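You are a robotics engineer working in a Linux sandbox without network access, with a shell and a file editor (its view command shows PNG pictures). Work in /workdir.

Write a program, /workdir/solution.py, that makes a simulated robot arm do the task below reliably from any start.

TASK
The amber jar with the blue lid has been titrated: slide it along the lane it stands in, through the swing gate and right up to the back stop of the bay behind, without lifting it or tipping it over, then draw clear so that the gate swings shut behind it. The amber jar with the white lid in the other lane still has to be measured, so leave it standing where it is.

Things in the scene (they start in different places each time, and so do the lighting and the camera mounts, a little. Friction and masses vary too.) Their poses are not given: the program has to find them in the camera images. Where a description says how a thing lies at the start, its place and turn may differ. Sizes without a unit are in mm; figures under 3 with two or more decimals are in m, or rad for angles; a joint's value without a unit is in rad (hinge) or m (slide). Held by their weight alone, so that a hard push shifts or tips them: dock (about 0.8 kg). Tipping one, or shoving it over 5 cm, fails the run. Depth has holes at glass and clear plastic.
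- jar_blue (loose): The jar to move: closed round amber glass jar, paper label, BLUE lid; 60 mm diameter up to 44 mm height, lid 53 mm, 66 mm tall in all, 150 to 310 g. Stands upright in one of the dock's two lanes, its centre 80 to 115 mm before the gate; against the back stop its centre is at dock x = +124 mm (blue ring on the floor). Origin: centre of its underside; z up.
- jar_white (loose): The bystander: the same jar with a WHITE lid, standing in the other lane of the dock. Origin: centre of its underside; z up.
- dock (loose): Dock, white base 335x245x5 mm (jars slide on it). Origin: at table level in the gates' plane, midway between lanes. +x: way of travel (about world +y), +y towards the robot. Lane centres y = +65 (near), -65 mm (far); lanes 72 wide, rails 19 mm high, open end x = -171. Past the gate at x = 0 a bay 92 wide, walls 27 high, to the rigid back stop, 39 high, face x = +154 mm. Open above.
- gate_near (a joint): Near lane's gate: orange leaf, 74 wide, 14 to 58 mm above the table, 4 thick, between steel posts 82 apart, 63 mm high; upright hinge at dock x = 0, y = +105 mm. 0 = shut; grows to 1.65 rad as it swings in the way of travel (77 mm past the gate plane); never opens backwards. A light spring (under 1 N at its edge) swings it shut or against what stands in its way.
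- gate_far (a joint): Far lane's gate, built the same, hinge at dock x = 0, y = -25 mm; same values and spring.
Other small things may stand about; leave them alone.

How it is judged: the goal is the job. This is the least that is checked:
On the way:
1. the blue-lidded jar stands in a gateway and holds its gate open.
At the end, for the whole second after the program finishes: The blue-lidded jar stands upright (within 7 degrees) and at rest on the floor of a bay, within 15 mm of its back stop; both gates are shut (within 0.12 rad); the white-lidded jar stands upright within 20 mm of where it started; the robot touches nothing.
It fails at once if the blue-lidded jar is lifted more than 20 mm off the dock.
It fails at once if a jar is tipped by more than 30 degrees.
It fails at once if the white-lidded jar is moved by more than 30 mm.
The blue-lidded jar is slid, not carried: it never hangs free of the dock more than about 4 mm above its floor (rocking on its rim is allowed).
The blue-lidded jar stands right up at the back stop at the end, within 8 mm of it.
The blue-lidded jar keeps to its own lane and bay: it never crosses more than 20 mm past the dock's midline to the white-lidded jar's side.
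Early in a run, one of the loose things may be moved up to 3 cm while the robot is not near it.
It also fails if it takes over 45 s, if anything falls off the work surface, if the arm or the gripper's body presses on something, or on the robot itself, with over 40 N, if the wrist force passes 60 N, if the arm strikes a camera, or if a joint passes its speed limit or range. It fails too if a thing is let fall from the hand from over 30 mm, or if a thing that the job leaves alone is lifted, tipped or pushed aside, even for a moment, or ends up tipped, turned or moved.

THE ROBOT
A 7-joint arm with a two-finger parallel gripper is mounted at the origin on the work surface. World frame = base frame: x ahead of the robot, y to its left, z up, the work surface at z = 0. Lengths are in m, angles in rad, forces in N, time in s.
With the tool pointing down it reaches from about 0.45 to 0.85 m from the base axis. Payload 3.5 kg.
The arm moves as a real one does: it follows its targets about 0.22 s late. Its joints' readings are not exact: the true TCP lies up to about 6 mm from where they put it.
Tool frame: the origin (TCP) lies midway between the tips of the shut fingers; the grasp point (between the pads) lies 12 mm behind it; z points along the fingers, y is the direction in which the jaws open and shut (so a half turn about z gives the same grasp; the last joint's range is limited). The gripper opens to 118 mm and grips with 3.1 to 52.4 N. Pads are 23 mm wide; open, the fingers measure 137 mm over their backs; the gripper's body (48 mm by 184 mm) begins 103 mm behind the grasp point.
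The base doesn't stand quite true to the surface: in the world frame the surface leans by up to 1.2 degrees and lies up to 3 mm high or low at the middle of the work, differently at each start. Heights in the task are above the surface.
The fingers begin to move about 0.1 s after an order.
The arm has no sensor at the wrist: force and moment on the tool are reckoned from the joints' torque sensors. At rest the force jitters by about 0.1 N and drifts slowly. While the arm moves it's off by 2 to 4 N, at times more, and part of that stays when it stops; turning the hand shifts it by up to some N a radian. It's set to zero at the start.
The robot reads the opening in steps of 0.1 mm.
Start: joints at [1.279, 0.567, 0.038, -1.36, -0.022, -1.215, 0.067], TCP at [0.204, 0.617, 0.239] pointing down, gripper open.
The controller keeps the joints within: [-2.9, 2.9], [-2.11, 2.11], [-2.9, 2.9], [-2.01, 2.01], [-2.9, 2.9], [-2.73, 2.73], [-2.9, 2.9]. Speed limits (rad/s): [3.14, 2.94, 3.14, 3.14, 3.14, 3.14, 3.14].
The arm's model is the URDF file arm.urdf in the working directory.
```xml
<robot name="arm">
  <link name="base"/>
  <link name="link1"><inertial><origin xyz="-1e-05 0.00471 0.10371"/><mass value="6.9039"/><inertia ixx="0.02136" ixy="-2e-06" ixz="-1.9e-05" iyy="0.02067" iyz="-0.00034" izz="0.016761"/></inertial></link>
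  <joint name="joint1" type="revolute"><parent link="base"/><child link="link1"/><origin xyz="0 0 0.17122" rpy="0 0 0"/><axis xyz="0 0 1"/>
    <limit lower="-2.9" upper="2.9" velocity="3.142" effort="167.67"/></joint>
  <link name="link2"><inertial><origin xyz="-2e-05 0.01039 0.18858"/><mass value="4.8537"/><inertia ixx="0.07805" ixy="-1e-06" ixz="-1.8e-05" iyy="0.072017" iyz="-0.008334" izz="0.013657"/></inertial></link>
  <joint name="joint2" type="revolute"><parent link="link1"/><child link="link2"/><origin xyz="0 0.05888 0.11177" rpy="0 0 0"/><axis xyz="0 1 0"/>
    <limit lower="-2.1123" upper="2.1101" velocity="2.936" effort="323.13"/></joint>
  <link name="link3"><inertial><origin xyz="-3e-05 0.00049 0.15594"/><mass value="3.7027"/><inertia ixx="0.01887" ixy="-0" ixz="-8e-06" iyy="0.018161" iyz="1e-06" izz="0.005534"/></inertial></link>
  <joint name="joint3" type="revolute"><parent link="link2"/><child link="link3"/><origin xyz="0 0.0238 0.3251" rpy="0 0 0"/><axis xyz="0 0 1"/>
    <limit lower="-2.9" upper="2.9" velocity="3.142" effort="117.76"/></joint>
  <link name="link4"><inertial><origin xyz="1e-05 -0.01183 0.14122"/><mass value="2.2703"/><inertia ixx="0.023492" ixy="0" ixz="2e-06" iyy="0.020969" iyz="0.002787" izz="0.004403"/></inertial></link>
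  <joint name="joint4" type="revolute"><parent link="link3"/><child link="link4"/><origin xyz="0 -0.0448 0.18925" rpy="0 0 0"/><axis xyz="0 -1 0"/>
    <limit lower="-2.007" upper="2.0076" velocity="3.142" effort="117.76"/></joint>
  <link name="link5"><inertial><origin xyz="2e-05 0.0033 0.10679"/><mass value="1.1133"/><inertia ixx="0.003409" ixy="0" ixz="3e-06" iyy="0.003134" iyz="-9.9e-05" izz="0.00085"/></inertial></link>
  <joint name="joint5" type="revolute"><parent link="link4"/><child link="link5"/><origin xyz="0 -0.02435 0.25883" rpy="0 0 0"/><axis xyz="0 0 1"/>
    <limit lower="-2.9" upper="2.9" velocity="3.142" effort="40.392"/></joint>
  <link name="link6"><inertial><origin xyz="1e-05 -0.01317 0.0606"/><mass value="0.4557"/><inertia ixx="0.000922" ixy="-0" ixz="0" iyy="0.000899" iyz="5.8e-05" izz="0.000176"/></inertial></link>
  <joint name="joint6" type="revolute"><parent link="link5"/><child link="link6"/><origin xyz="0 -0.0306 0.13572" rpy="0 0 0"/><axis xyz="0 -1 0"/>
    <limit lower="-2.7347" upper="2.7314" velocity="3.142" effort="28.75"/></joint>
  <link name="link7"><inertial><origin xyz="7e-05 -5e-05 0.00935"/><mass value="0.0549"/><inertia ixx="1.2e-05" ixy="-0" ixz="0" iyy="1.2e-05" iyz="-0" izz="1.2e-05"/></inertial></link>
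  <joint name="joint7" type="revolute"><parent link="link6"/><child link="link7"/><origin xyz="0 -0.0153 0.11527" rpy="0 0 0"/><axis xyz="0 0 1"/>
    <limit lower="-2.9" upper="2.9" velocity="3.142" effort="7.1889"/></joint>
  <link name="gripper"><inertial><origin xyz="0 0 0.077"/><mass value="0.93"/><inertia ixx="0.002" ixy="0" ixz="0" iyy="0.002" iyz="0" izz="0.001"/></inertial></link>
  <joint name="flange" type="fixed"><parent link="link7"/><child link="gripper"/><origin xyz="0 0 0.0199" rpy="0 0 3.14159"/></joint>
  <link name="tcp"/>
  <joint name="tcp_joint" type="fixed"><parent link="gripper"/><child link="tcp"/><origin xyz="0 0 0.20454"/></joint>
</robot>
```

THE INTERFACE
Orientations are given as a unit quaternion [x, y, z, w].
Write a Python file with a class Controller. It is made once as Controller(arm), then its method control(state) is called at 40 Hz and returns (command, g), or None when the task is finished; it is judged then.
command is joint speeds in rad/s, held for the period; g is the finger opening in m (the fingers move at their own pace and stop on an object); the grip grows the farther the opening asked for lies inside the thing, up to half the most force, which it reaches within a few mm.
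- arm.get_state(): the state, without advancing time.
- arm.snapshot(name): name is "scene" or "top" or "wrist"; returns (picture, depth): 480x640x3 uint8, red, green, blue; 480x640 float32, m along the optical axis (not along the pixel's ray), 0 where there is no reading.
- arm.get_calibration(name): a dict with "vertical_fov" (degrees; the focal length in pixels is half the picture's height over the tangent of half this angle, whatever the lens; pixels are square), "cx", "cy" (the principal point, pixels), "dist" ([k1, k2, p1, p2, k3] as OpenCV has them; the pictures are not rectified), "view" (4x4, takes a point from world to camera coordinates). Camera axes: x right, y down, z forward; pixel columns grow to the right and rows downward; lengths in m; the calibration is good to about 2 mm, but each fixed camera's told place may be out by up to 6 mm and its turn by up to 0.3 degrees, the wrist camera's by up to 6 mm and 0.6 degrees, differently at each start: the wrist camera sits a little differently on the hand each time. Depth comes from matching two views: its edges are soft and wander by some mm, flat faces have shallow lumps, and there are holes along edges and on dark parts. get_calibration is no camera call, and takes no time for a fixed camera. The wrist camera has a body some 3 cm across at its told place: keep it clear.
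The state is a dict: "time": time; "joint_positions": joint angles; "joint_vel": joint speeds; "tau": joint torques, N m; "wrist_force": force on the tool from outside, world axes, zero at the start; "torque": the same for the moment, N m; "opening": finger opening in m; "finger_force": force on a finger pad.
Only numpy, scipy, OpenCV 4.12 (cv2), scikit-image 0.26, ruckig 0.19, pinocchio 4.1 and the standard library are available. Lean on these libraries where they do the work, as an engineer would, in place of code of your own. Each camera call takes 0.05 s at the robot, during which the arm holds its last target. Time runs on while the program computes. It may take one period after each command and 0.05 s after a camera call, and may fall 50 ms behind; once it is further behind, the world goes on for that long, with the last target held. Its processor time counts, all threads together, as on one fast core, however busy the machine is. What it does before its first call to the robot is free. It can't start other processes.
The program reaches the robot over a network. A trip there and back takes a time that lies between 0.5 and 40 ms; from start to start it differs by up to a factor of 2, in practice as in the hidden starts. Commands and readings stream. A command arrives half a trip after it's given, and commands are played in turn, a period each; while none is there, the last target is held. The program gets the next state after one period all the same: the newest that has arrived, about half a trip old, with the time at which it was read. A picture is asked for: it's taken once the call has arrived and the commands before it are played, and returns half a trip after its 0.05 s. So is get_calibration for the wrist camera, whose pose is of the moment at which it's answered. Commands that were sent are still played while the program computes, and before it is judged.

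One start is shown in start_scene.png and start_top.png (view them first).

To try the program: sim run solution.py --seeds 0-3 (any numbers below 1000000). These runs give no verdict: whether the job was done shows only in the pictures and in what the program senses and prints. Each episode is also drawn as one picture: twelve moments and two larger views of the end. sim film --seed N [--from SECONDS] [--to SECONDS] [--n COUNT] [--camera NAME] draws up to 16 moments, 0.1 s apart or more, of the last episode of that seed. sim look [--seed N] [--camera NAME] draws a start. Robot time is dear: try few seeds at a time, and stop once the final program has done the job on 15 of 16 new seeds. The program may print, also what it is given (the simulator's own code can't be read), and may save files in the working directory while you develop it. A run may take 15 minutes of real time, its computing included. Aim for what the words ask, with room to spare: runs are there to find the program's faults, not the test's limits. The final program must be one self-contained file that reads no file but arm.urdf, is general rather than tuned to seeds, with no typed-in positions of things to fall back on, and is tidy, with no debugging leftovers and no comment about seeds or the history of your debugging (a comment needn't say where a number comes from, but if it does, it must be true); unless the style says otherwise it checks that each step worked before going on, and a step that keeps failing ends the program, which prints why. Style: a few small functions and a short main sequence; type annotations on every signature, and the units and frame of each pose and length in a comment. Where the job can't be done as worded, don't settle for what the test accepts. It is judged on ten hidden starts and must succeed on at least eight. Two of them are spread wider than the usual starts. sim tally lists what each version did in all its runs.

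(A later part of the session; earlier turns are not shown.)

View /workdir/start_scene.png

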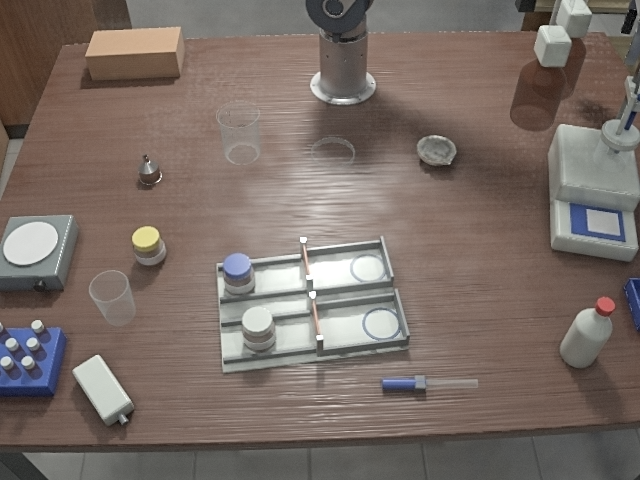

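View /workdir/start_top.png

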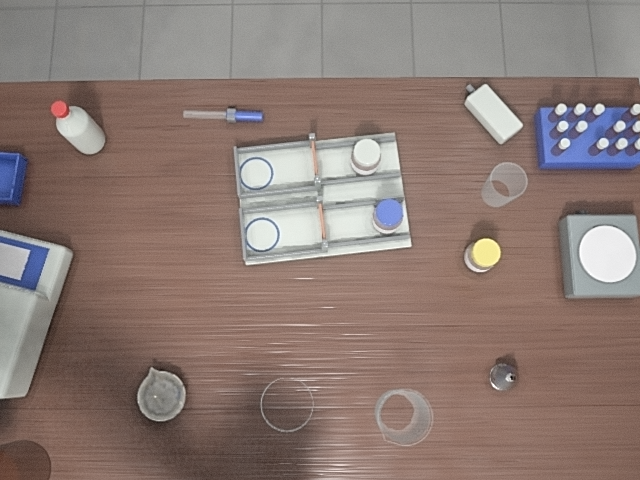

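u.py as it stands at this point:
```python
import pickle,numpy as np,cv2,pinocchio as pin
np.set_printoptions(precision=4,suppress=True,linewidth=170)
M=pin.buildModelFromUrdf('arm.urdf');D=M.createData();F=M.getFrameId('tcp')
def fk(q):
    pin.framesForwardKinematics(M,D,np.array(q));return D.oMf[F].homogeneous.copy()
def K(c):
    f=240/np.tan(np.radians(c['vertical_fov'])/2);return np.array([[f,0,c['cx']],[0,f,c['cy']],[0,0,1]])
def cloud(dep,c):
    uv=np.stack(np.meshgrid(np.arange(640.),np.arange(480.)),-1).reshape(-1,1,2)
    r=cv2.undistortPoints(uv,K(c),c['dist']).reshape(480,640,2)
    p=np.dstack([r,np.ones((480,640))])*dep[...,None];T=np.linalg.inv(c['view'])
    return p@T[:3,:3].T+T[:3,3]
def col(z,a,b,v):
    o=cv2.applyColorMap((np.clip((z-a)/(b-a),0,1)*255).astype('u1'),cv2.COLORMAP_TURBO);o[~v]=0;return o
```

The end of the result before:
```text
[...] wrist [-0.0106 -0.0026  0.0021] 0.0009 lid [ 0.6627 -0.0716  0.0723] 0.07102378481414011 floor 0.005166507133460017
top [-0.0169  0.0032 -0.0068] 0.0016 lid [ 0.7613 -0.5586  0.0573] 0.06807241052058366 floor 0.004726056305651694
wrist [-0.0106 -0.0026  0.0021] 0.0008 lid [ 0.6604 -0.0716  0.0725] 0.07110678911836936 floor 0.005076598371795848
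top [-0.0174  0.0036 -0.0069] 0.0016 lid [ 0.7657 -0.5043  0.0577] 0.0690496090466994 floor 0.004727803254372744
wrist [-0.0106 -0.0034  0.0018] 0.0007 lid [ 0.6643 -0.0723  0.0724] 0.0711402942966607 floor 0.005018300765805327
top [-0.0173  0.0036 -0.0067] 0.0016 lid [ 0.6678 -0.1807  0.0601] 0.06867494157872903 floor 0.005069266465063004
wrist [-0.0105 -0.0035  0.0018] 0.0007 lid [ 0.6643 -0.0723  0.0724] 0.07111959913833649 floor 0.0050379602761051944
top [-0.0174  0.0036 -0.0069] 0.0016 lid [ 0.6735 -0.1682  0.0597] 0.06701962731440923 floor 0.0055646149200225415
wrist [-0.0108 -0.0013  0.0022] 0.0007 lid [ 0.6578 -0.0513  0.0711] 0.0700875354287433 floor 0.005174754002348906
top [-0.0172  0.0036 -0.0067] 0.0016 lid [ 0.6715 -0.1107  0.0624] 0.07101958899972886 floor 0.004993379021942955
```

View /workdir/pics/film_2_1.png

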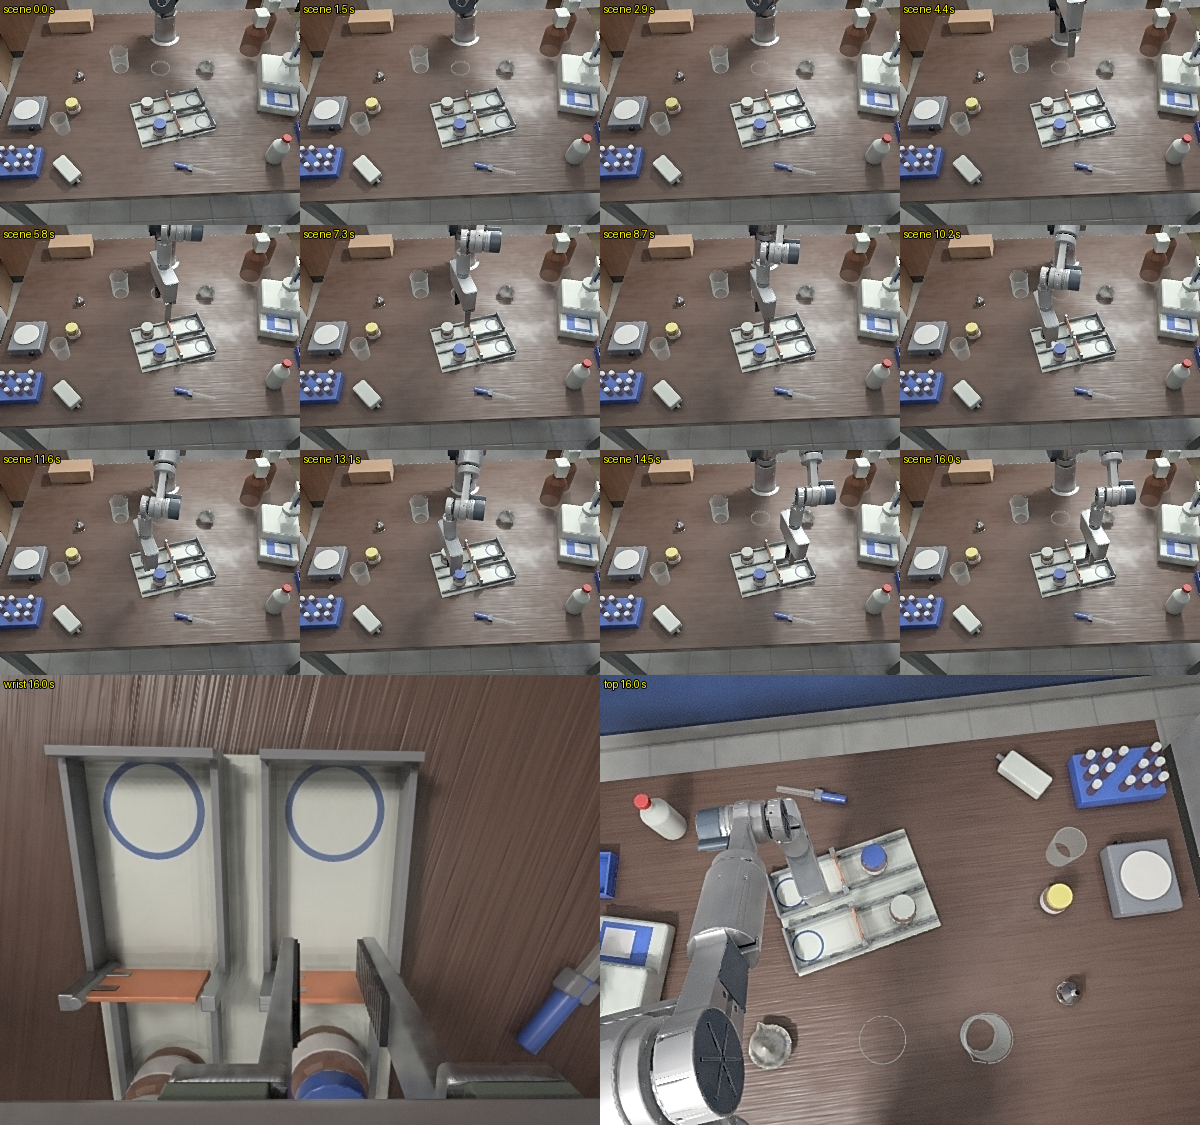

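```bash
cd /workdir; cat > solution.py <<'E'
"""Slide the blue-lidded jar through its gate and up to the back stop.

The jar is never gripped: the part-open fingers form a fork that pushes it low down
from behind and keeps it centred. A fixed camera finds the dock roughly; the wrist
camera then measures dock, jars and fingers, so that its mounting error cancels.

Units are m, rad, s and N. Frames:
  world  the robot's base
  dock   origin at table level between the gates, x the way of travel, z up
  tool   origin at the TCP, z along the fingers, y across the jaws, camera on +x
"""
from dataclasses import dataclass
from typing import Any, Generator, Optional

import cv2
import numpy as np
import pinocchio as pin
from scipy.optimize import least_squares
from skimage.feature import peak_local_max

Command = tuple[np.ndarray, float]  # joint speeds (rad/s), finger opening (m)
Steps = Generator[Command, None, Any]

# The dock and the jars: m, dock frame.
BASE_X, BASE_HALF_Y = (-0.171, 0.164), 0.1225
FLOOR_Z = 0.005
LANE_Y = 0.065
RAIL_Y, WALL_Y, HINGE_Y = 0.039, 0.049, 0.040  # centre lines, from the lane's centre
RING_X, RING_RADIUS = 0.124, 0.032
JAR_RADIUS, LID_RADIUS, LID_Z = 0.030, 0.0265, 0.071

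# The fingers: m, tool frame.
FINGER_FRONT_X = 0.0115
WIDE_OPENING, FORK_OPENING = 0.118, 0.034

# The plan: m, dock frame unless noted.
TRANSIT_Z = 0.43  # TCP height over the bench's tall things, world frame
SURVEY_TCP = (-0.005, 0.0, 0.22)  # the wrist camera sees the whole dock
CLEAR_Z, PUSH_Z = 0.095, 0.020  # fingertip heights: over the jars, and while pushing
FORK_REACH = FINGER_FRONT_X + np.sqrt(JAR_RADIUS**2 - (FORK_OPENING / 2) ** 2)  # TCP to jar
STANDOFF = 0.014  # free travel before the fork meets the jar
SIGHTING_X = 0.064  # with the jar here the wrist camera is over the bay's ring
SEATING = 0.0005  # travel past the measured place of the back stop
GAP_TOLERANCE = 0.003  # between jar and back stop
MOVED_TOLERANCE = 0.007  # two looks that differ by more mean that a thing has moved

SHUT_ANGLE = 0.08  # rad
PERIOD, SETTLE_TIME = 0.025, 0.5  # s
FAST, MEDIUM, SLOW, CREEP = 0.35, 0.15, 0.05, 0.025  # mean TCP speeds, m/s
TURN_SPEED, MAX_JOINT_SPEED = 0.6, 2.5  # rad/s
FORCE_LIMIT = 15.0  # N, change of the force on the tool during one move
ATTEMPTS = 3
TOOL_DOWN = np.diag([1.0, -1.0, -1.0])  # tool axes in the dock frame


class StepFailed(Exception):
    """A step did not do what it should; the message says why."""


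@dataclass
class View:
    """One undistorted picture."""
    camera: pin.SE3  # camera pose, m, world frame
    matrix: np.ndarray  # 3x3 intrinsics, pixels
    blue: np.ndarray  # per pixel, from -1 (red) to 1 (blue)
    rays: np.ndarray  # per pixel, direction of sight, world frame
    points: np.ndarray  # per pixel, m, world frame; NaN where there is no depth


# ---------------------------------------------------------------- perception

def take_view(arm: Any, name: str) -> View:
    """Take a picture with the named camera; the arm must be at rest."""
    picture, depth = arm.snapshot(name)
    cal = arm.get_calibration(name)
    height, width = depth.shape
    focal = height / 2 / np.tan(np.radians(cal["vertical_fov"]) / 2)
    matrix = np.array([[focal, 0, cal["cx"]], [0, focal, cal["cy"]], [0, 0, 1]])
    maps = cv2.initUndistortRectifyMap(
        matrix, np.asarray(cal["dist"]), None, matrix, (width, height), cv2.CV_32FC1)
    red, _, blue = cv2.split(cv2.remap(picture, *maps, cv2.INTER_LINEAR).astype(np.float32))
    depth = cv2.remap(depth, *maps, cv2.INTER_NEAREST)
    camera = pin.SE3(np.linalg.inv(cal["view"]))
    rows, columns = np.indices(depth.shape)
    pixels = np.dstack([columns, rows, np.ones(depth.shape)])
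    rays = pixels @ (camera.rotation @ np.linalg.inv(matrix)).T
    points = camera.translation + rays * np.where(depth > 0, depth, np.nan)[..., None]
    return View(camera, matrix, (blue - red) / (blue + red + 20), rays, points)


def planar(x: float, y: float, yaw: float = 0.0) -> pin.SE3:
    """A shift (m) and turn (rad) within a frame's own xy plane."""
    return pin.SE3(pin.utils.rotate("z", yaw), np.array([x, y, 0.0]))


def to_frame(frame: pin.SE3, points: np.ndarray) -> np.ndarray:
    """Express points (m) in a frame whose pose is given in the same axes as they are."""
    return (points - frame.translation) @ frame.rotation


def cast(view: View, mask: np.ndarray, frame: pin.SE3, z: float) -> np.ndarray:
    """Where the masked pixels' rays meet height z of a frame: m, in that frame."""
    eye, rays = to_frame(frame, view.camera.translation), view.rays[mask] @ frame.rotation
    return eye + rays * (z - eye[2]) / rays[:, 2:]


def lay_on_table(view: View, frame: pin.SE3, base_z: float) -> pin.SE3:
    """Put a world pose on the table's plane, allowing for a dock base of height base_z (m)."""
    x, y, z = to_frame(frame, view.points[::6, ::6]).reshape(-1, 3).T
    z = z - base_z * ((BASE_X[0] < x) & (x < BASE_X[1]) & (abs(y) < BASE_HALF_Y))
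    terms, plane = np.column_stack([x, y, np.ones_like(x)]), np.zeros(3)
    for band in (0.03, 0.012, 0.006, 0.003, 0.003):  # m about the plane
        near = abs(terms @ plane - z) < band
        if near.sum() < 300:
            raise StepFailed("the table is not in view")
        plane = np.linalg.lstsq(terms[near], z[near], rcond=None)[0]
    lean = pin.exp3(np.array([plane[1], -plane[0], 0.0]))
    return frame * pin.SE3(lean, np.array([0.0, 0.0, plane[2]]))


def find_dock(view: View) -> pin.SE3:
    """The dock's rough pose (m, world frame), from its pair of blue rings."""
    cell, size, half = 0.002, 550, 21  # plan of the table: m per cell, cells, template cells
    table = lay_on_table(view, planar(0.0, -cell * size / 2), 0.0)
    cell_to_table = np.array([[cell, 0, 0], [0, cell, 0], [0, 0, FLOOR_Z], [0, 0, 1]])
    warp = view.matrix @ view.camera.actInv(table).homogeneous[:3] @ cell_to_table
    plan = cv2.warpPerspective(view.blue, np.linalg.inv(warp), (size, size))
    radius = cell * np.hypot(*np.mgrid[-half:half + 1, -half:half + 1])
    ring = np.exp(-((radius - RING_RADIUS) / 0.003) ** 2).astype(np.float32)
    score = cv2.matchTemplate(plan, ring, cv2.TM_CCOEFF_NORMED)
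    score[cv2.matchTemplate(plan, ring, cv2.TM_CCOEFF) < 0.01 * ring.sum()] = 0
    peaks = peak_local_max(score, min_distance=10, threshold_abs=0.3, num_peaks=8)
    centres = cell * (peaks[:, ::-1] + half)  # m, table frame, best first
    for index, second in enumerate(centres):
        for first in centres[:index]:
            across = (first - second) * np.sign(first[0] - second[0])  # near lane to far lane
            if abs(np.linalg.norm(across) - 2 * LANE_Y) < 0.008:
                yaw = np.arctan2(across[0], -across[1])
                return table * planar(*(first + second) / 2, yaw) * planar(-RING_X, 0.0)
    raise StepFailed("the dock's two blue rings are not in view")


def refine_dock(view: View, dock: pin.SE3) -> pin.SE3:
    """Fit a rough dock pose (m, world frame) to the rings, rails and walls in a wrist view."""
    def off_ring(points: np.ndarray) -> np.ndarray:  # m, dock frame
        return np.hypot(points[:, 0] - RING_X, abs(points[:, 1]) - LANE_Y) - RING_RADIUS

    def off_rail(points: np.ndarray) -> np.ndarray:  # m, dock frame
        return abs(abs(points[:, 1]) - LANE_Y) - np.where(points[:, 0] < 0, RAIL_Y, WALL_Y)

    def misfit(change: np.ndarray) -> np.ndarray:  # change: x, y (m), yaw (rad), dock frame
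        frame = planar(*change)
        return np.r_[off_ring(to_frame(frame, rings)), 0.3 * off_rail(to_frame(frame, rails))]

    dock = lay_on_table(view, dock, FLOOR_Z)
    points = to_frame(dock, view.points)
    x, z = points[..., 0], points[..., 2]
    rings = cast(view, (view.blue > 0.08) & (z < 0.02), dock, FLOOR_Z)
    rings = rings[abs(off_ring(rings)) < 0.012]
    rails = points[(abs(x) > 0.02) & (x < RING_X) & (z > np.where(x < 0, 0.015, 0.023)) & (z < 0.03)]
    rails = rails[abs(off_rail(rails)) < 0.008][::3]
    if len(rings) < 150:
        raise StepFailed("the dock is not where it was")
    fit = least_squares(misfit, np.zeros(3), loss="soft_l1", f_scale=0.002)
    if np.median(abs(fit.fun[:len(rings)])) > 0.002:
        raise StepFailed("the picture does not fit the dock's shape")
    return dock * planar(*fit.x)


def find_jar(view: View, dock: pin.SE3, colour: str) -> np.ndarray:
    """Centre (x, y in m, dock frame) of the upright jar with the "blue" or "white" lid."""
    x, y, z = np.moveaxis(to_frame(dock, view.points), -1, 0)
    hue = view.blue > 0.14 if colour == "blue" else abs(view.blue) < 0.14
    mask = hue & (abs(z - LID_Z) < 0.004) & (abs(x) < 0.2) & (abs(y) < BASE_HALF_Y)
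    mask = cv2.morphologyEx(mask.astype(np.uint8), cv2.MORPH_CLOSE, np.ones((5, 5)))
    mask = cv2.morphologyEx(mask, cv2.MORPH_OPEN, np.ones((5, 5)))
    count, labels = cv2.connectedComponents(mask)
    for label in range(1, count):
        top = cast(view, labels == label, dock, LID_Z)[:, :2]
        moments = cv2.moments(cv2.convexHull(top.astype(np.float32)))
        if 0.75 < moments["m00"] / (np.pi * LID_RADIUS**2) < 1.25:
            return np.array([moments["m10"], moments["m01"]]) / moments["m00"]
    raise StepFailed(f"no upright jar with a {colour} lid is in view on the dock")


def gate_angle(view: View, dock: pin.SE3, lane: float) -> float:
    """Opening (rad) of the gate of the lane centred at y = lane (m, dock frame)."""
    x, y, z = to_frame(dock * planar(0.0, lane + HINGE_Y), view.points[view.blue < -0.2]).T
    leaf = (abs(z - 0.055) < 0.007) & (abs(np.hypot(x, y) - 0.05) < 0.02)
    leaf &= (x > -0.01) & (y < 0.01)
    if leaf.sum() < 20:
        raise StepFailed("a gate is not in view")
    return float(np.median(np.arctan2(x[leaf], -y[leaf])))


def finger_offset(view: View, tool: pin.SE3) -> np.ndarray:
    """Where the wrist camera sees the middle of the open fingers: x, y in m, tool frame."""
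    points = to_frame(tool, view.points).reshape(-1, 3)
    points = points[(abs(points - [FINGER_FRONT_X, 0, -0.03]) < [0.012, 0.085, 0.02]).all(axis=1)]
    faces = []
    for finger in (points[points[:, 1] < 0], points[points[:, 1] > 0]):
        if len(finger) < 100:
            raise StepFailed("the wrist camera does not see both fingers")
        face = finger[abs(finger[:, 0] - np.percentile(finger[:, 0], 90)) < 0.001]
        faces.append(np.median(face[:, :2], axis=0))
    return np.mean(faces, axis=0) - [FINGER_FRONT_X, 0.0]


# -------------------------------------------------------------------- motion

class Robot:
    """Straight, force-guarded tool moves, each a generator of commands."""

    def __init__(self, arm: Any) -> None:
        self.model = pin.buildModelFromUrdf("arm.urdf")
        self.data = self.model.createData()
        self.tcp = self.model.getFrameId("tcp")
        self.arm = arm
        self.state = arm.get_state()
        self.target = np.array(self.state["joint_positions"])  # rad, as commanded so far
        self.opening = WIDE_OPENING  # m
        self.fork = np.zeros(2)  # m, tool frame, from finger_offset

    def tool(self, joints: np.ndarray) -> pin.SE3:
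        """Tool pose (m, world frame) at these joint angles (rad)."""
        pin.framesForwardKinematics(self.model, self.data, np.asarray(joints))
        return self.data.oMf[self.tcp].copy()

    def step_to(self, pose: pin.SE3) -> Command:
        """The command that takes the target to a nearby tool pose (m, world frame)."""
        error = pin.log6(self.tool(self.target).actInv(pose)).vector
        jacobian = pin.computeFrameJacobian(self.model, self.data, self.target, self.tcp)
        speeds = np.linalg.pinv(jacobian, 0.01) @ error / PERIOD
        speeds /= max(1.0, abs(speeds).max() / MAX_JOINT_SPEED)
        target = self.target + speeds * PERIOD
        if (abs(target) > self.model.upperPositionLimit - 0.03).any():
            raise StepFailed("a joint would leave its range")
        self.target = target
        return speeds, self.opening

    def wait(self, seconds: float) -> Steps:
        """Hold still."""
        for _ in range(round(seconds / PERIOD)):
            yield np.zeros(self.model.nv), self.opening

    def move(self, goal: pin.SE3, speed: float, guarded: bool = True) -> Steps:
        """Go straight to a tool pose (m, world frame) at a mean speed (m/s) and settle."""
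        start, rest_force = self.tool(self.target), np.array(self.state["wrist_force"])
        shift = goal.translation - start.translation  # m, world frame
        turn = pin.log3(goal.rotation @ start.rotation.T)  # rad, world frame
        duration = max(np.linalg.norm(shift) / speed, np.linalg.norm(turn) / TURN_SPEED, 0.5)
        for t in np.linspace(0, 1, round(duration / PERIOD) + 1)[1:]:
            share = t**3 * (10 - 15 * t + 6 * t**2)  # minimum jerk
            yield self.step_to(pin.SE3(pin.exp3(share * turn) @ start.rotation,
                                       start.translation + share * shift))
            if guarded and np.linalg.norm(self.state["wrist_force"] - rest_force) > FORCE_LIMIT:
                raise StepFailed("the hand ran into something")
        yield from self.wait(SETTLE_TIME)
        reached = self.tool(self.state["joint_positions"])
        if np.linalg.norm(reached.translation - goal.translation) > 0.008:
            raise StepFailed("the hand did not reach its goal")

    def move_fork(self, dock: pin.SE3, place: tuple[float, float, float], speed: float) -> Steps:
        """Take the fingertips, pointing down, to a place (m, dock frame) at a speed (m/s)."""
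        yield from self.move(dock * pin.SE3(TOOL_DOWN, np.array(place)) * planar(*-self.fork), speed)

    def rise(self, z: float, speed: float) -> Steps:
        """Go straight up to at least height z (m, world frame), also out of a contact."""
        goal = self.tool(self.target)
        goal.translation[2] = max(goal.translation[2], z)
        yield from self.move(goal, speed, guarded=False)

    def look(self) -> View:
        """A picture from the wrist camera."""
        return take_view(self.arm, "wrist")


# ------------------------------------------------------------------- the job

def go_to_dock(robot: Robot) -> Steps:
    """Cross the bench high up. Returns the dock's rough pose (m, world frame)."""
    yield from robot.rise(TRANSIT_Z, MEDIUM)
    for camera in ("top", "scene", "top"):
        try:
            dock = find_dock(take_view(robot.arm, camera))
        except StepFailed as failure:
            print(f"{camera} camera: {failure}")
            continue
        yield from robot.move_fork(dock, (*SURVEY_TCP[:2], TRANSIT_Z), FAST)
        return dock
    raise StepFailed("no fixed camera finds the dock")


def survey(robot: Robot, dock: pin.SE3) -> Steps:
    """Hover over the dock. Returns the view and the dock's exact pose (m, world frame)."""
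    robot.opening = WIDE_OPENING
    for _ in range(ATTEMPTS):
        yield from robot.move_fork(dock, SURVEY_TCP, MEDIUM)
        view, expected = robot.look(), dock
        try:
            dock = find_dock(view)
        except StepFailed:
            pass  # a jar in a bay hides a ring; refine_dock checks the expected pose
        dock = refine_dock(view, refine_dock(view, dock))
        if np.linalg.norm(dock.translation - expected.translation) < 0.02:
            robot.fork = finger_offset(view, robot.tool(robot.state["joint_positions"]))
            return view, dock
    raise StepFailed("the dock keeps moving")


def get_behind(robot: Robot, dock: pin.SE3, jar: np.ndarray, lane: float) -> Steps:
    """Lower the fork behind the jar (x, y), on the centre line y = lane; m, dock frame."""
    x = jar[0] - FORK_REACH - STANDOFF  # m, dock frame
    robot.opening = FORK_OPENING
    yield from robot.move_fork(dock, (x, lane, CLEAR_Z), MEDIUM)
    if np.linalg.norm(find_jar(robot.look(), dock, "blue") - jar) > MOVED_TOLERANCE:
        raise StepFailed("the jar has moved since it was measured")
    if abs(robot.state["opening"] - FORK_OPENING) > 0.003:
        raise StepFailed("the fingers did not close to the fork's width")
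    yield from robot.move_fork(dock, (x, lane, PUSH_Z), SLOW)


def push_home(robot: Robot, dock: pin.SE3, jar: np.ndarray, lane: float) -> Steps:
    """Slide the jar (x, y) along y = lane to the back stop and draw clear; m, dock frame."""
    x, jar_x = jar[0] - FORK_REACH, jar[0]  # of the fork and of the jar: m, dock frame
    if jar_x < SIGHTING_X:
        x = SIGHTING_X - FORK_REACH
        yield from robot.move_fork(dock, (x, lane, PUSH_Z), SLOW)
        view = robot.look()
        jar_x = find_jar(view, refine_dock(view, dock), "blue")[0]
        if abs(jar_x - SIGHTING_X) > 2 * MOVED_TOLERANCE:
            raise StepFailed("the jar did not slide along with the fingers")
    x += RING_X - jar_x + SEATING
    yield from robot.move_fork(dock, (x, lane, PUSH_Z), CREEP)
    x -= 0.005  # off the jar, so that the rising pads do not drag it up
    yield from robot.move_fork(dock, (x, lane, PUSH_Z), CREEP)
    yield from robot.move_fork(dock, (x, lane, CLEAR_Z), SLOW)


def do_job(robot: Robot) -> Steps:
    """The main sequence: look, and push unless the picture shows the job done."""
    dock = yield from go_to_dock(robot)  # m, world frame
    white_start = None  # m, dock frame, as last seen before the hand first came down
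    for attempt in range(ATTEMPTS + 1):
        try:
            view, dock = yield from survey(robot, dock)
            jar, white = find_jar(view, dock, "blue"), find_jar(view, dock, "white")  # m, dock
            gap, lane = RING_X - jar[0], np.copysign(LANE_Y, jar[1])  # m, dock frame
            if max(gate_angle(view, dock, y) for y in (LANE_Y, -LANE_Y)) > SHUT_ANGLE:
                raise StepFailed("a gate is not shut")
            if gap < GAP_TOLERANCE:
                if white_start is not None and np.linalg.norm(white - white_start) > MOVED_TOLERANCE:
                    print("Warning: the white-lidded jar is not where it was first seen.")
                print(f"Done: gates shut, jar {1000 * gap:.1f} mm from the back stop.")
                return
            if attempt == ATTEMPTS:
                raise StepFailed(f"the jar is still {1000 * gap:.0f} mm from the back stop")
            yield from get_behind(robot, dock, jar, lane)
            white_start = white if white_start is None else white_start
            yield from push_home(robot, dock, jar, lane)
        except StepFailed as failure:
            if attempt == ATTEMPTS:
                raise
            print(f"Looking again: {failure}.")
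            yield from robot.rise(dock.translation[2] + CLEAR_Z, SLOW)


class Controller:
    """Plays the main sequence, one command for each call."""

    def __init__(self, arm: Any) -> None:
        cv2.setNumThreads(1)
        self.robot = Robot(arm)
        self.steps = do_job(self.robot)

    def control(self, state: dict[str, Any]) -> Optional[Command]:
        self.robot.state = state
        try:
            return next(self.steps, None)
        except StepFailed as failure:
            print(f"Giving up: {failure}.")
            return None
E
cat > off.py <<'E'
from u import *
import solution as S,time
class A:
    def __init__(s,d):s.d=d
    def snapshot(s,n):return s.d[n][0]
    def get_calibration(s,n):return s.d[n][1]
def p(d):return np.r_[d.translation*1e3,np.degrees(pin.rpy.matrixToRpy(d.rotation))].round(2)
if __name__=='__main__':
  d=pickle.load(open('d/start.pkl','rb'))
  for n in('scene','top'):
    t=time.time();dock=S.find_dock(S.take_view(A(d),n));print(n,p(dock),time.time()-t)
  for i,d in enumerate(pickle.load(open('d/hover.pkl','rb'))):
    v=S.take_view(A(d),'wrist')
    def T(n,f):
        try:r=f();print(i,n,p(r) if isinstance(r,pin.SE3) else r);return r
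        except S.StepFailed as e:print(i,n,e)
    dock=T('find',lambda:S.find_dock(v)) or dock
    for k in range(2):dock=T('ref',lambda:S.refine_dock(v,dock)) or dock
    for c in('blue','white'):T(c,lambda:S.find_jar(v,dock,c))
    T('gate',lambda:[S.gate_angle(v,dock,y) for y in(.065,-.065)])
    T('fing',lambda:S.finger_offset(v,pin.SE3(fk(d['st']['joint_positions']))))
    P=S.to_frame(dock,v.points)
    if i in(0,4):
        r=S.cast(v,(v.blue>.08)&(P[...,2]<.02),dock,.005)
        for y in(.065,-.065):
            q=r[np.hypot(r[:,0]-.124,r[:,1]-y)<.045];print('ring',S.least_squares(lambda c:np.hypot(*(q[:,:2]-c[:2]).T)-c[2],[.124,y,.03]).x)
        for xs,z,off in((-.09,.015,.039),(.08,.023,.049)):
            print('rail',[round(float(np.mean(P[(abs(P[...,0]-xs)<.05)&(P[...,2]>z)&(P[...,2]<.03)&(abs(P[...,1]-y)<.007)][:,1])),4) for y in(.065+off,.065-off,-.065+off,-.065-off)])
        q=P[(P[...,0]>.13)&(abs(P[...,1])<.1)&(P[...,2]>.036)&(P[...,2]<.05)]
        if len(q):print('stop',np.percentile(q[:,0],[2,50,98]))
E
python3 off.py
```

```text
scene [588.23  -5.73  -3.34   0.83  -0.22 103.19] 0.05997633934020996
top [581.65   0.39  -6.3    0.92  -0.44 103.39] 0.02561020851135254
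0 find [584.46 -11.14   2.79   0.59  -0.1  102.34]
0 ref [584.29 -11.18   2.38   0.62   0.01 102.24]
0 ref [584.29 -11.18   2.37   0.62   0.01 102.24]
0 blue [-0.0759 -0.0631]
0 white [-0.097   0.0636]
0 gate [0.07045540989823101, 0.075703371980154]
0 fing [-0.0007 -0.0046]
ring [0.126  0.0653 0.0336]
ring [ 0.1261 -0.0651  0.0336]
rail [0.1033, 0.0259, -0.0258, -0.1031]
rail [0.1128, 0.017, -0.0164, -0.1125]
1 find [583.9  -11.05   4.74   0.3   -0.64 102.53]
1 ref [584.24 -11.02   2.37   0.62   0.   102.25]
1 ref [584.23 -11.02   2.37   0.62   0.   102.25]
1 blue [-0.076  -0.0616]
1 white [-0.0978  0.0634]
1 gate [0.0686382270295249, 0.07623242649741419]
1 fing [-0.0005 -0.0044]
2 find the dock's two blue rings are not in view
2 ref the dock is not where it was
2 ref the dock is not where it was
2 blue [-0.0772 -0.0646]
2 white [-0.0987  0.0627]
2 gate [0.056502426414643814, 0.05798110349601786]
2 fing [-0.0007 -0.0046]
3 find the dock's two blue rings are not in view
3 ref the dock is not where it was
3 ref the dock is not where it was
3 blue [-0.0773 -0.0646]
3 white [-0.0988  0.0624]
3 gate [0.0421162111540622, 0.06126563429546823]
3 fing [-0.0004 -0.0032]
4 find [581.77  -8.6    6.59   1.61   0.51 101.67]
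4 ref [582.87  -9.15   2.45   0.64  -0.08 102.11]
4 ref [582.9   -9.14   2.46   0.64  -0.08 102.12]
4 blue no upright jar with a blue lid is in view on the dock
4 white no upright jar with a white lid is in view on the dock
4 gate [0.07288057397455958, 0.10237796488604498]
4 fing [-0.0002 -0.0042]
ring [0.1246 0.0653 0.0336]
ring [ 0.125  -0.0651  0.0335]
rail [0.1029, 0.0252, nan, -0.1037]
rail [0.1125, 0.0159, -0.017, -0.1132]
stop [0.1568 0.1595 0.1623]
numpy/_core/fromnumeric.py:3860: RuntimeWarning: Mean of empty slice.
  return _methods._mean(a, axis=axis, dtype=dtype,
numpy/_core/_methods.py:144: RuntimeWarning: invalid value encountered in scalar divide
  ret = ret.dtype.type(ret / rcount)
```

```bash
cd /workdir; sed -i 's/RING_RADIUS = 0.124, 0.032/RING_RADIUS = 0.124, 0.0336/; s/= 0.039, 0.049, 0.040/= 0.039, 0.048, 0.040/' solution.py; python3 off.py 2>/dev/null | grep -v find
```

```text
scene [589.66  -5.63  -3.36   0.82  -0.23 103.39] 0.06085395812988281
top [579.83   0.97  -6.27   0.92  -0.42 102.53] 0.0331265926361084
0 ref [583.79  -9.25   2.38   0.62   0.01 102.28]
0 ref [583.8   -9.25   2.38   0.62   0.01 102.28]
0 blue [-0.0779 -0.0631]
0 white [-0.099   0.0636]
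0 gate [0.032715375963614, 0.037840260926031]
0 fing [-0.0007 -0.0046]
ring [0.124  0.0652 0.0336]
ring [ 0.124  -0.0652  0.0336]
rail [0.1033, 0.0259, -0.0258, -0.1031]
rail [0.1126, 0.0168, -0.0165, -0.1126]
1 ref [583.84  -9.15   2.37   0.62   0.   102.27]
1 ref [583.85  -9.14   2.37   0.62   0.   102.27]
1 blue [-0.0779 -0.0615]
1 white [-0.0997  0.0635]
1 gate [0.031663529057525494, 0.03931685688569852]
1 fing [-0.0005 -0.0044]
2 ref the dock is not where it was
2 ref the dock is not where it was
2 blue [-0.0791 -0.0645]
2 white [-0.1006  0.0627]
2 gate [0.015268167912619646, 0.01614638596384154]
2 fing [-0.0007 -0.0046]
3 ref the dock is not where it was
3 ref the dock is not where it was
3 blue [-0.0793 -0.0646]
3 white [-0.1007  0.0624]
3 gate [0.003920057104664719, 0.019882761379318114]
3 fing [-0.0004 -0.0032]
4 ref [583.14  -8.24   2.45   0.64  -0.08 102.35]
4 ref [583.18  -8.22   2.46   0.64  -0.08 102.37]
4 blue no upright jar with a blue lid is in view on the dock
4 white no upright jar with a white lid is in view on the dock
4 gate [0.06182282157949298, 0.07775413216531446]
4 fing [-0.0002 -0.0042]
ring [0.1241 0.0652 0.0336]
ring [ 0.1239 -0.0652  0.0335]
rail [0.1036, 0.0259, nan, -0.103]
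rail [0.1126, 0.016, -0.0169, -0.113]
stop [0.1559 0.1587 0.1615]
```

```bash
cd /workdir; python3 - <<'E'
s=open('solution.py').read()
s=s.replace('''    x, y, z = to_frame(dock * planar(0.0, lane + HINGE_Y), view.points[view.blue < -0.2]).T
''','''    hinge = dock * planar(LEAF_FACE_X, lane + HINGE_Y)  # m, world frame
    x, y, z = to_frame(hinge, view.points[view.blue < -0.2]).T
''').replace('''RING_X, RING_RADIUS =''','''LEAF_FACE_X = 0.002  # the face of a shut leaf that the wrist camera sees
RING_X, RING_RADIUS =''')
open('solution.py','w').write(s)
E
cat > tail.py <<'E'

import pickle,os
_tv=take_view;_LOG={'views':[],'tr':[]}
class _A:
    def __init__(s,a):s.a=a
    def snapshot(s,n):s.p=s.a.snapshot(n);return s.p
    def get_calibration(s,n):
        c=s.a.get_calibration(n);_LOG['views'].append({n:(s.p,c),'st':_C.robot.state});return c
def take_view(arm,n):
    if n=='top':_tv(_A(arm),'wrist')
    return _tv(_A(arm),n)
def _w(f):
    def g(*a):
        r=f(*a)
        if f.__name__=='refine_dock':_LOG.setdefault('dock',r.homogeneous)
        print(f"{_C.robot.state['time']:.1f}",f.__name__,a[-1] if isinstance(a[-1],str) else '',np.r_[r.translation*1e3,np.degrees(pin.rpy.matrixToRpy(r.rotation))].round(1).tolist() if isinstance(r,pin.SE3) else np.round(np.array(r)*1e3,1));return r
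    return g
for _n in 'find_dock refine_dock find_jar gate_angle finger_offset'.split():globals()[_n]=_w(globals()[_n])
_B=Controller
class Controller(_B):
    def control(s,st):
        global _C;_C=s
        _LOG['tr'].append(np.r_[st['time'],st['joint_positions'],st['wrist_force'],st['opening'],st['finger_force']])
        r=super().control(st)
        if r is None:
            k=int(_LOG['views'][0]['wrist'][1]['cx']*1000);print('log',k);pickle.dump(_LOG,open(f'd/run{k}.pkl','wb'))
        return r
E
cat solution.py tail.py > dev.py; sim run dev.py --seeds 0-1
```

```text
seed 0: ran (23.83 s, 0.23 s of it while the program computed)
  peaks (forces smoothed over 0.04 s; joint_speed as a share of its limit): {'wrist_N': 2.33, 'joint_speed': 0.46}
  printed:
    1.8 find_dock  [590.5, -76.2, 3.5, 0.3, -0.5, 75.7]
    6.6 find_dock  [592.7, -78.8, 6.4, 0.2, -0.8, 74.9]
    6.6 refine_dock  [594.0, -78.9, 6.1, 0.2, -0.7, 75.6]
    6.6 refine_dock  [594.0, -78.9, 6.1, 0.2, -0.7, 75.6]
    6.6 finger_offset  [-1.5  1.3]
    6.6 find_jar blue [-92.3 -61.6]
    6.6 find_jar white [-84.7  66.7]
    6.6 gate_angle  18.9
    6.6 gate_angle  7.0
    8.6 find_jar blue [-94.4 -64. ]
    14.7 refine_dock  [595.3, -78.6, 6.7, 0.3, -0.8, 75.6]
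    14.7 find_jar blue [ 63.8 -64.2]
    22.3 refine_dock  [594.1, -78.9, 6.4, 0.2, -0.7, 75.6]
    22.3 refine_dock  [594.1, -78.9, 6.4, 0.2, -0.7, 75.6]
    22.3 finger_offset  [-1.7  1.2]
    22.3 find_jar blue [123.5 -64.3]
    22.3 find_jar white [-84.5  65.9]
    22.3 gate_angle  11.7
    22.3 gate_angle  8.6
    Done: gates shut, jar 0.5 mm from the back stop.
    log 321891
seed 1: ran (32.82 s, 0.34 s of it while the program computed)
  peaks (forces smoothed over 0.04 s; joint_speed as a share of its limit): {'wrist_N': 1.85, 'joint_speed': 0.57}
  printed:
    1.8 find_dock  [579.8, 1.0, -6.1, 0.9, -0.4, 102.5]
    6.5 find_dock  [583.9, -9.1, 2.5, 0.6, -0.0, 102.5]
    6.5 refine_dock  [583.4, -8.9, 2.4, 0.6, -0.0, 102.3]
    6.5 refine_dock  [583.3, -8.9, 2.4, 0.6, -0.0, 102.2]
    6.5 finger_offset  [-0.5 -4.4]
    6.5 find_jar blue [-78.  -64.5]
    6.5 find_jar white [-99.1  63.6]
    6.5 gate_angle  10.9
    6.5 gate_angle  17.4
    8.5 find_jar blue [-79.4 -64.9]
    14.2 refine_dock  [583.3, -8.2, 2.4, 0.7, -0.2, 102.3]
    14.2 find_jar blue [ 66.3 -73. ]
    21.7 refine_dock  [583.6, -9.1, 2.7, 0.6, -0.0, 102.2]
    21.7 refine_dock  [583.6, -9.1, 2.7, 0.6, -0.0, 102.2]
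    21.7 finger_offset  [-0.6 -4.2]
    21.7 find_jar blue [119.3 -64.8]
    21.7 find_jar white [-98.9  63.3]
    21.7 gate_angle  17.3
    21.7 gate_angle  12.3
    23.4 find_jar blue [121.9 -64.9]
    31.4 refine_dock  [583.7, -8.9, 2.8, 0.6, -0.0, 102.3]
    31.4 refine_dock  [583.6, -8.9, 2.8, 0.6, -0.0, 102.3]
    31.4 finger_offset  [-0.6 -4.3]
    31.4 find_jar blue [122.7 -64.7]
    31.4 find_jar white [-99.1  64. ]
    31.4 gate_angle  14.1
    31.4 gate_angle  12.8
    Done: gates shut, jar 1.3 mm from the back stop.
    log 321891
seed 0 drawn, picture: /workdir/pics/film_4_0.png
seed 1 drawn, picture: /workdir/pics/film_4_1.png
2 run
```

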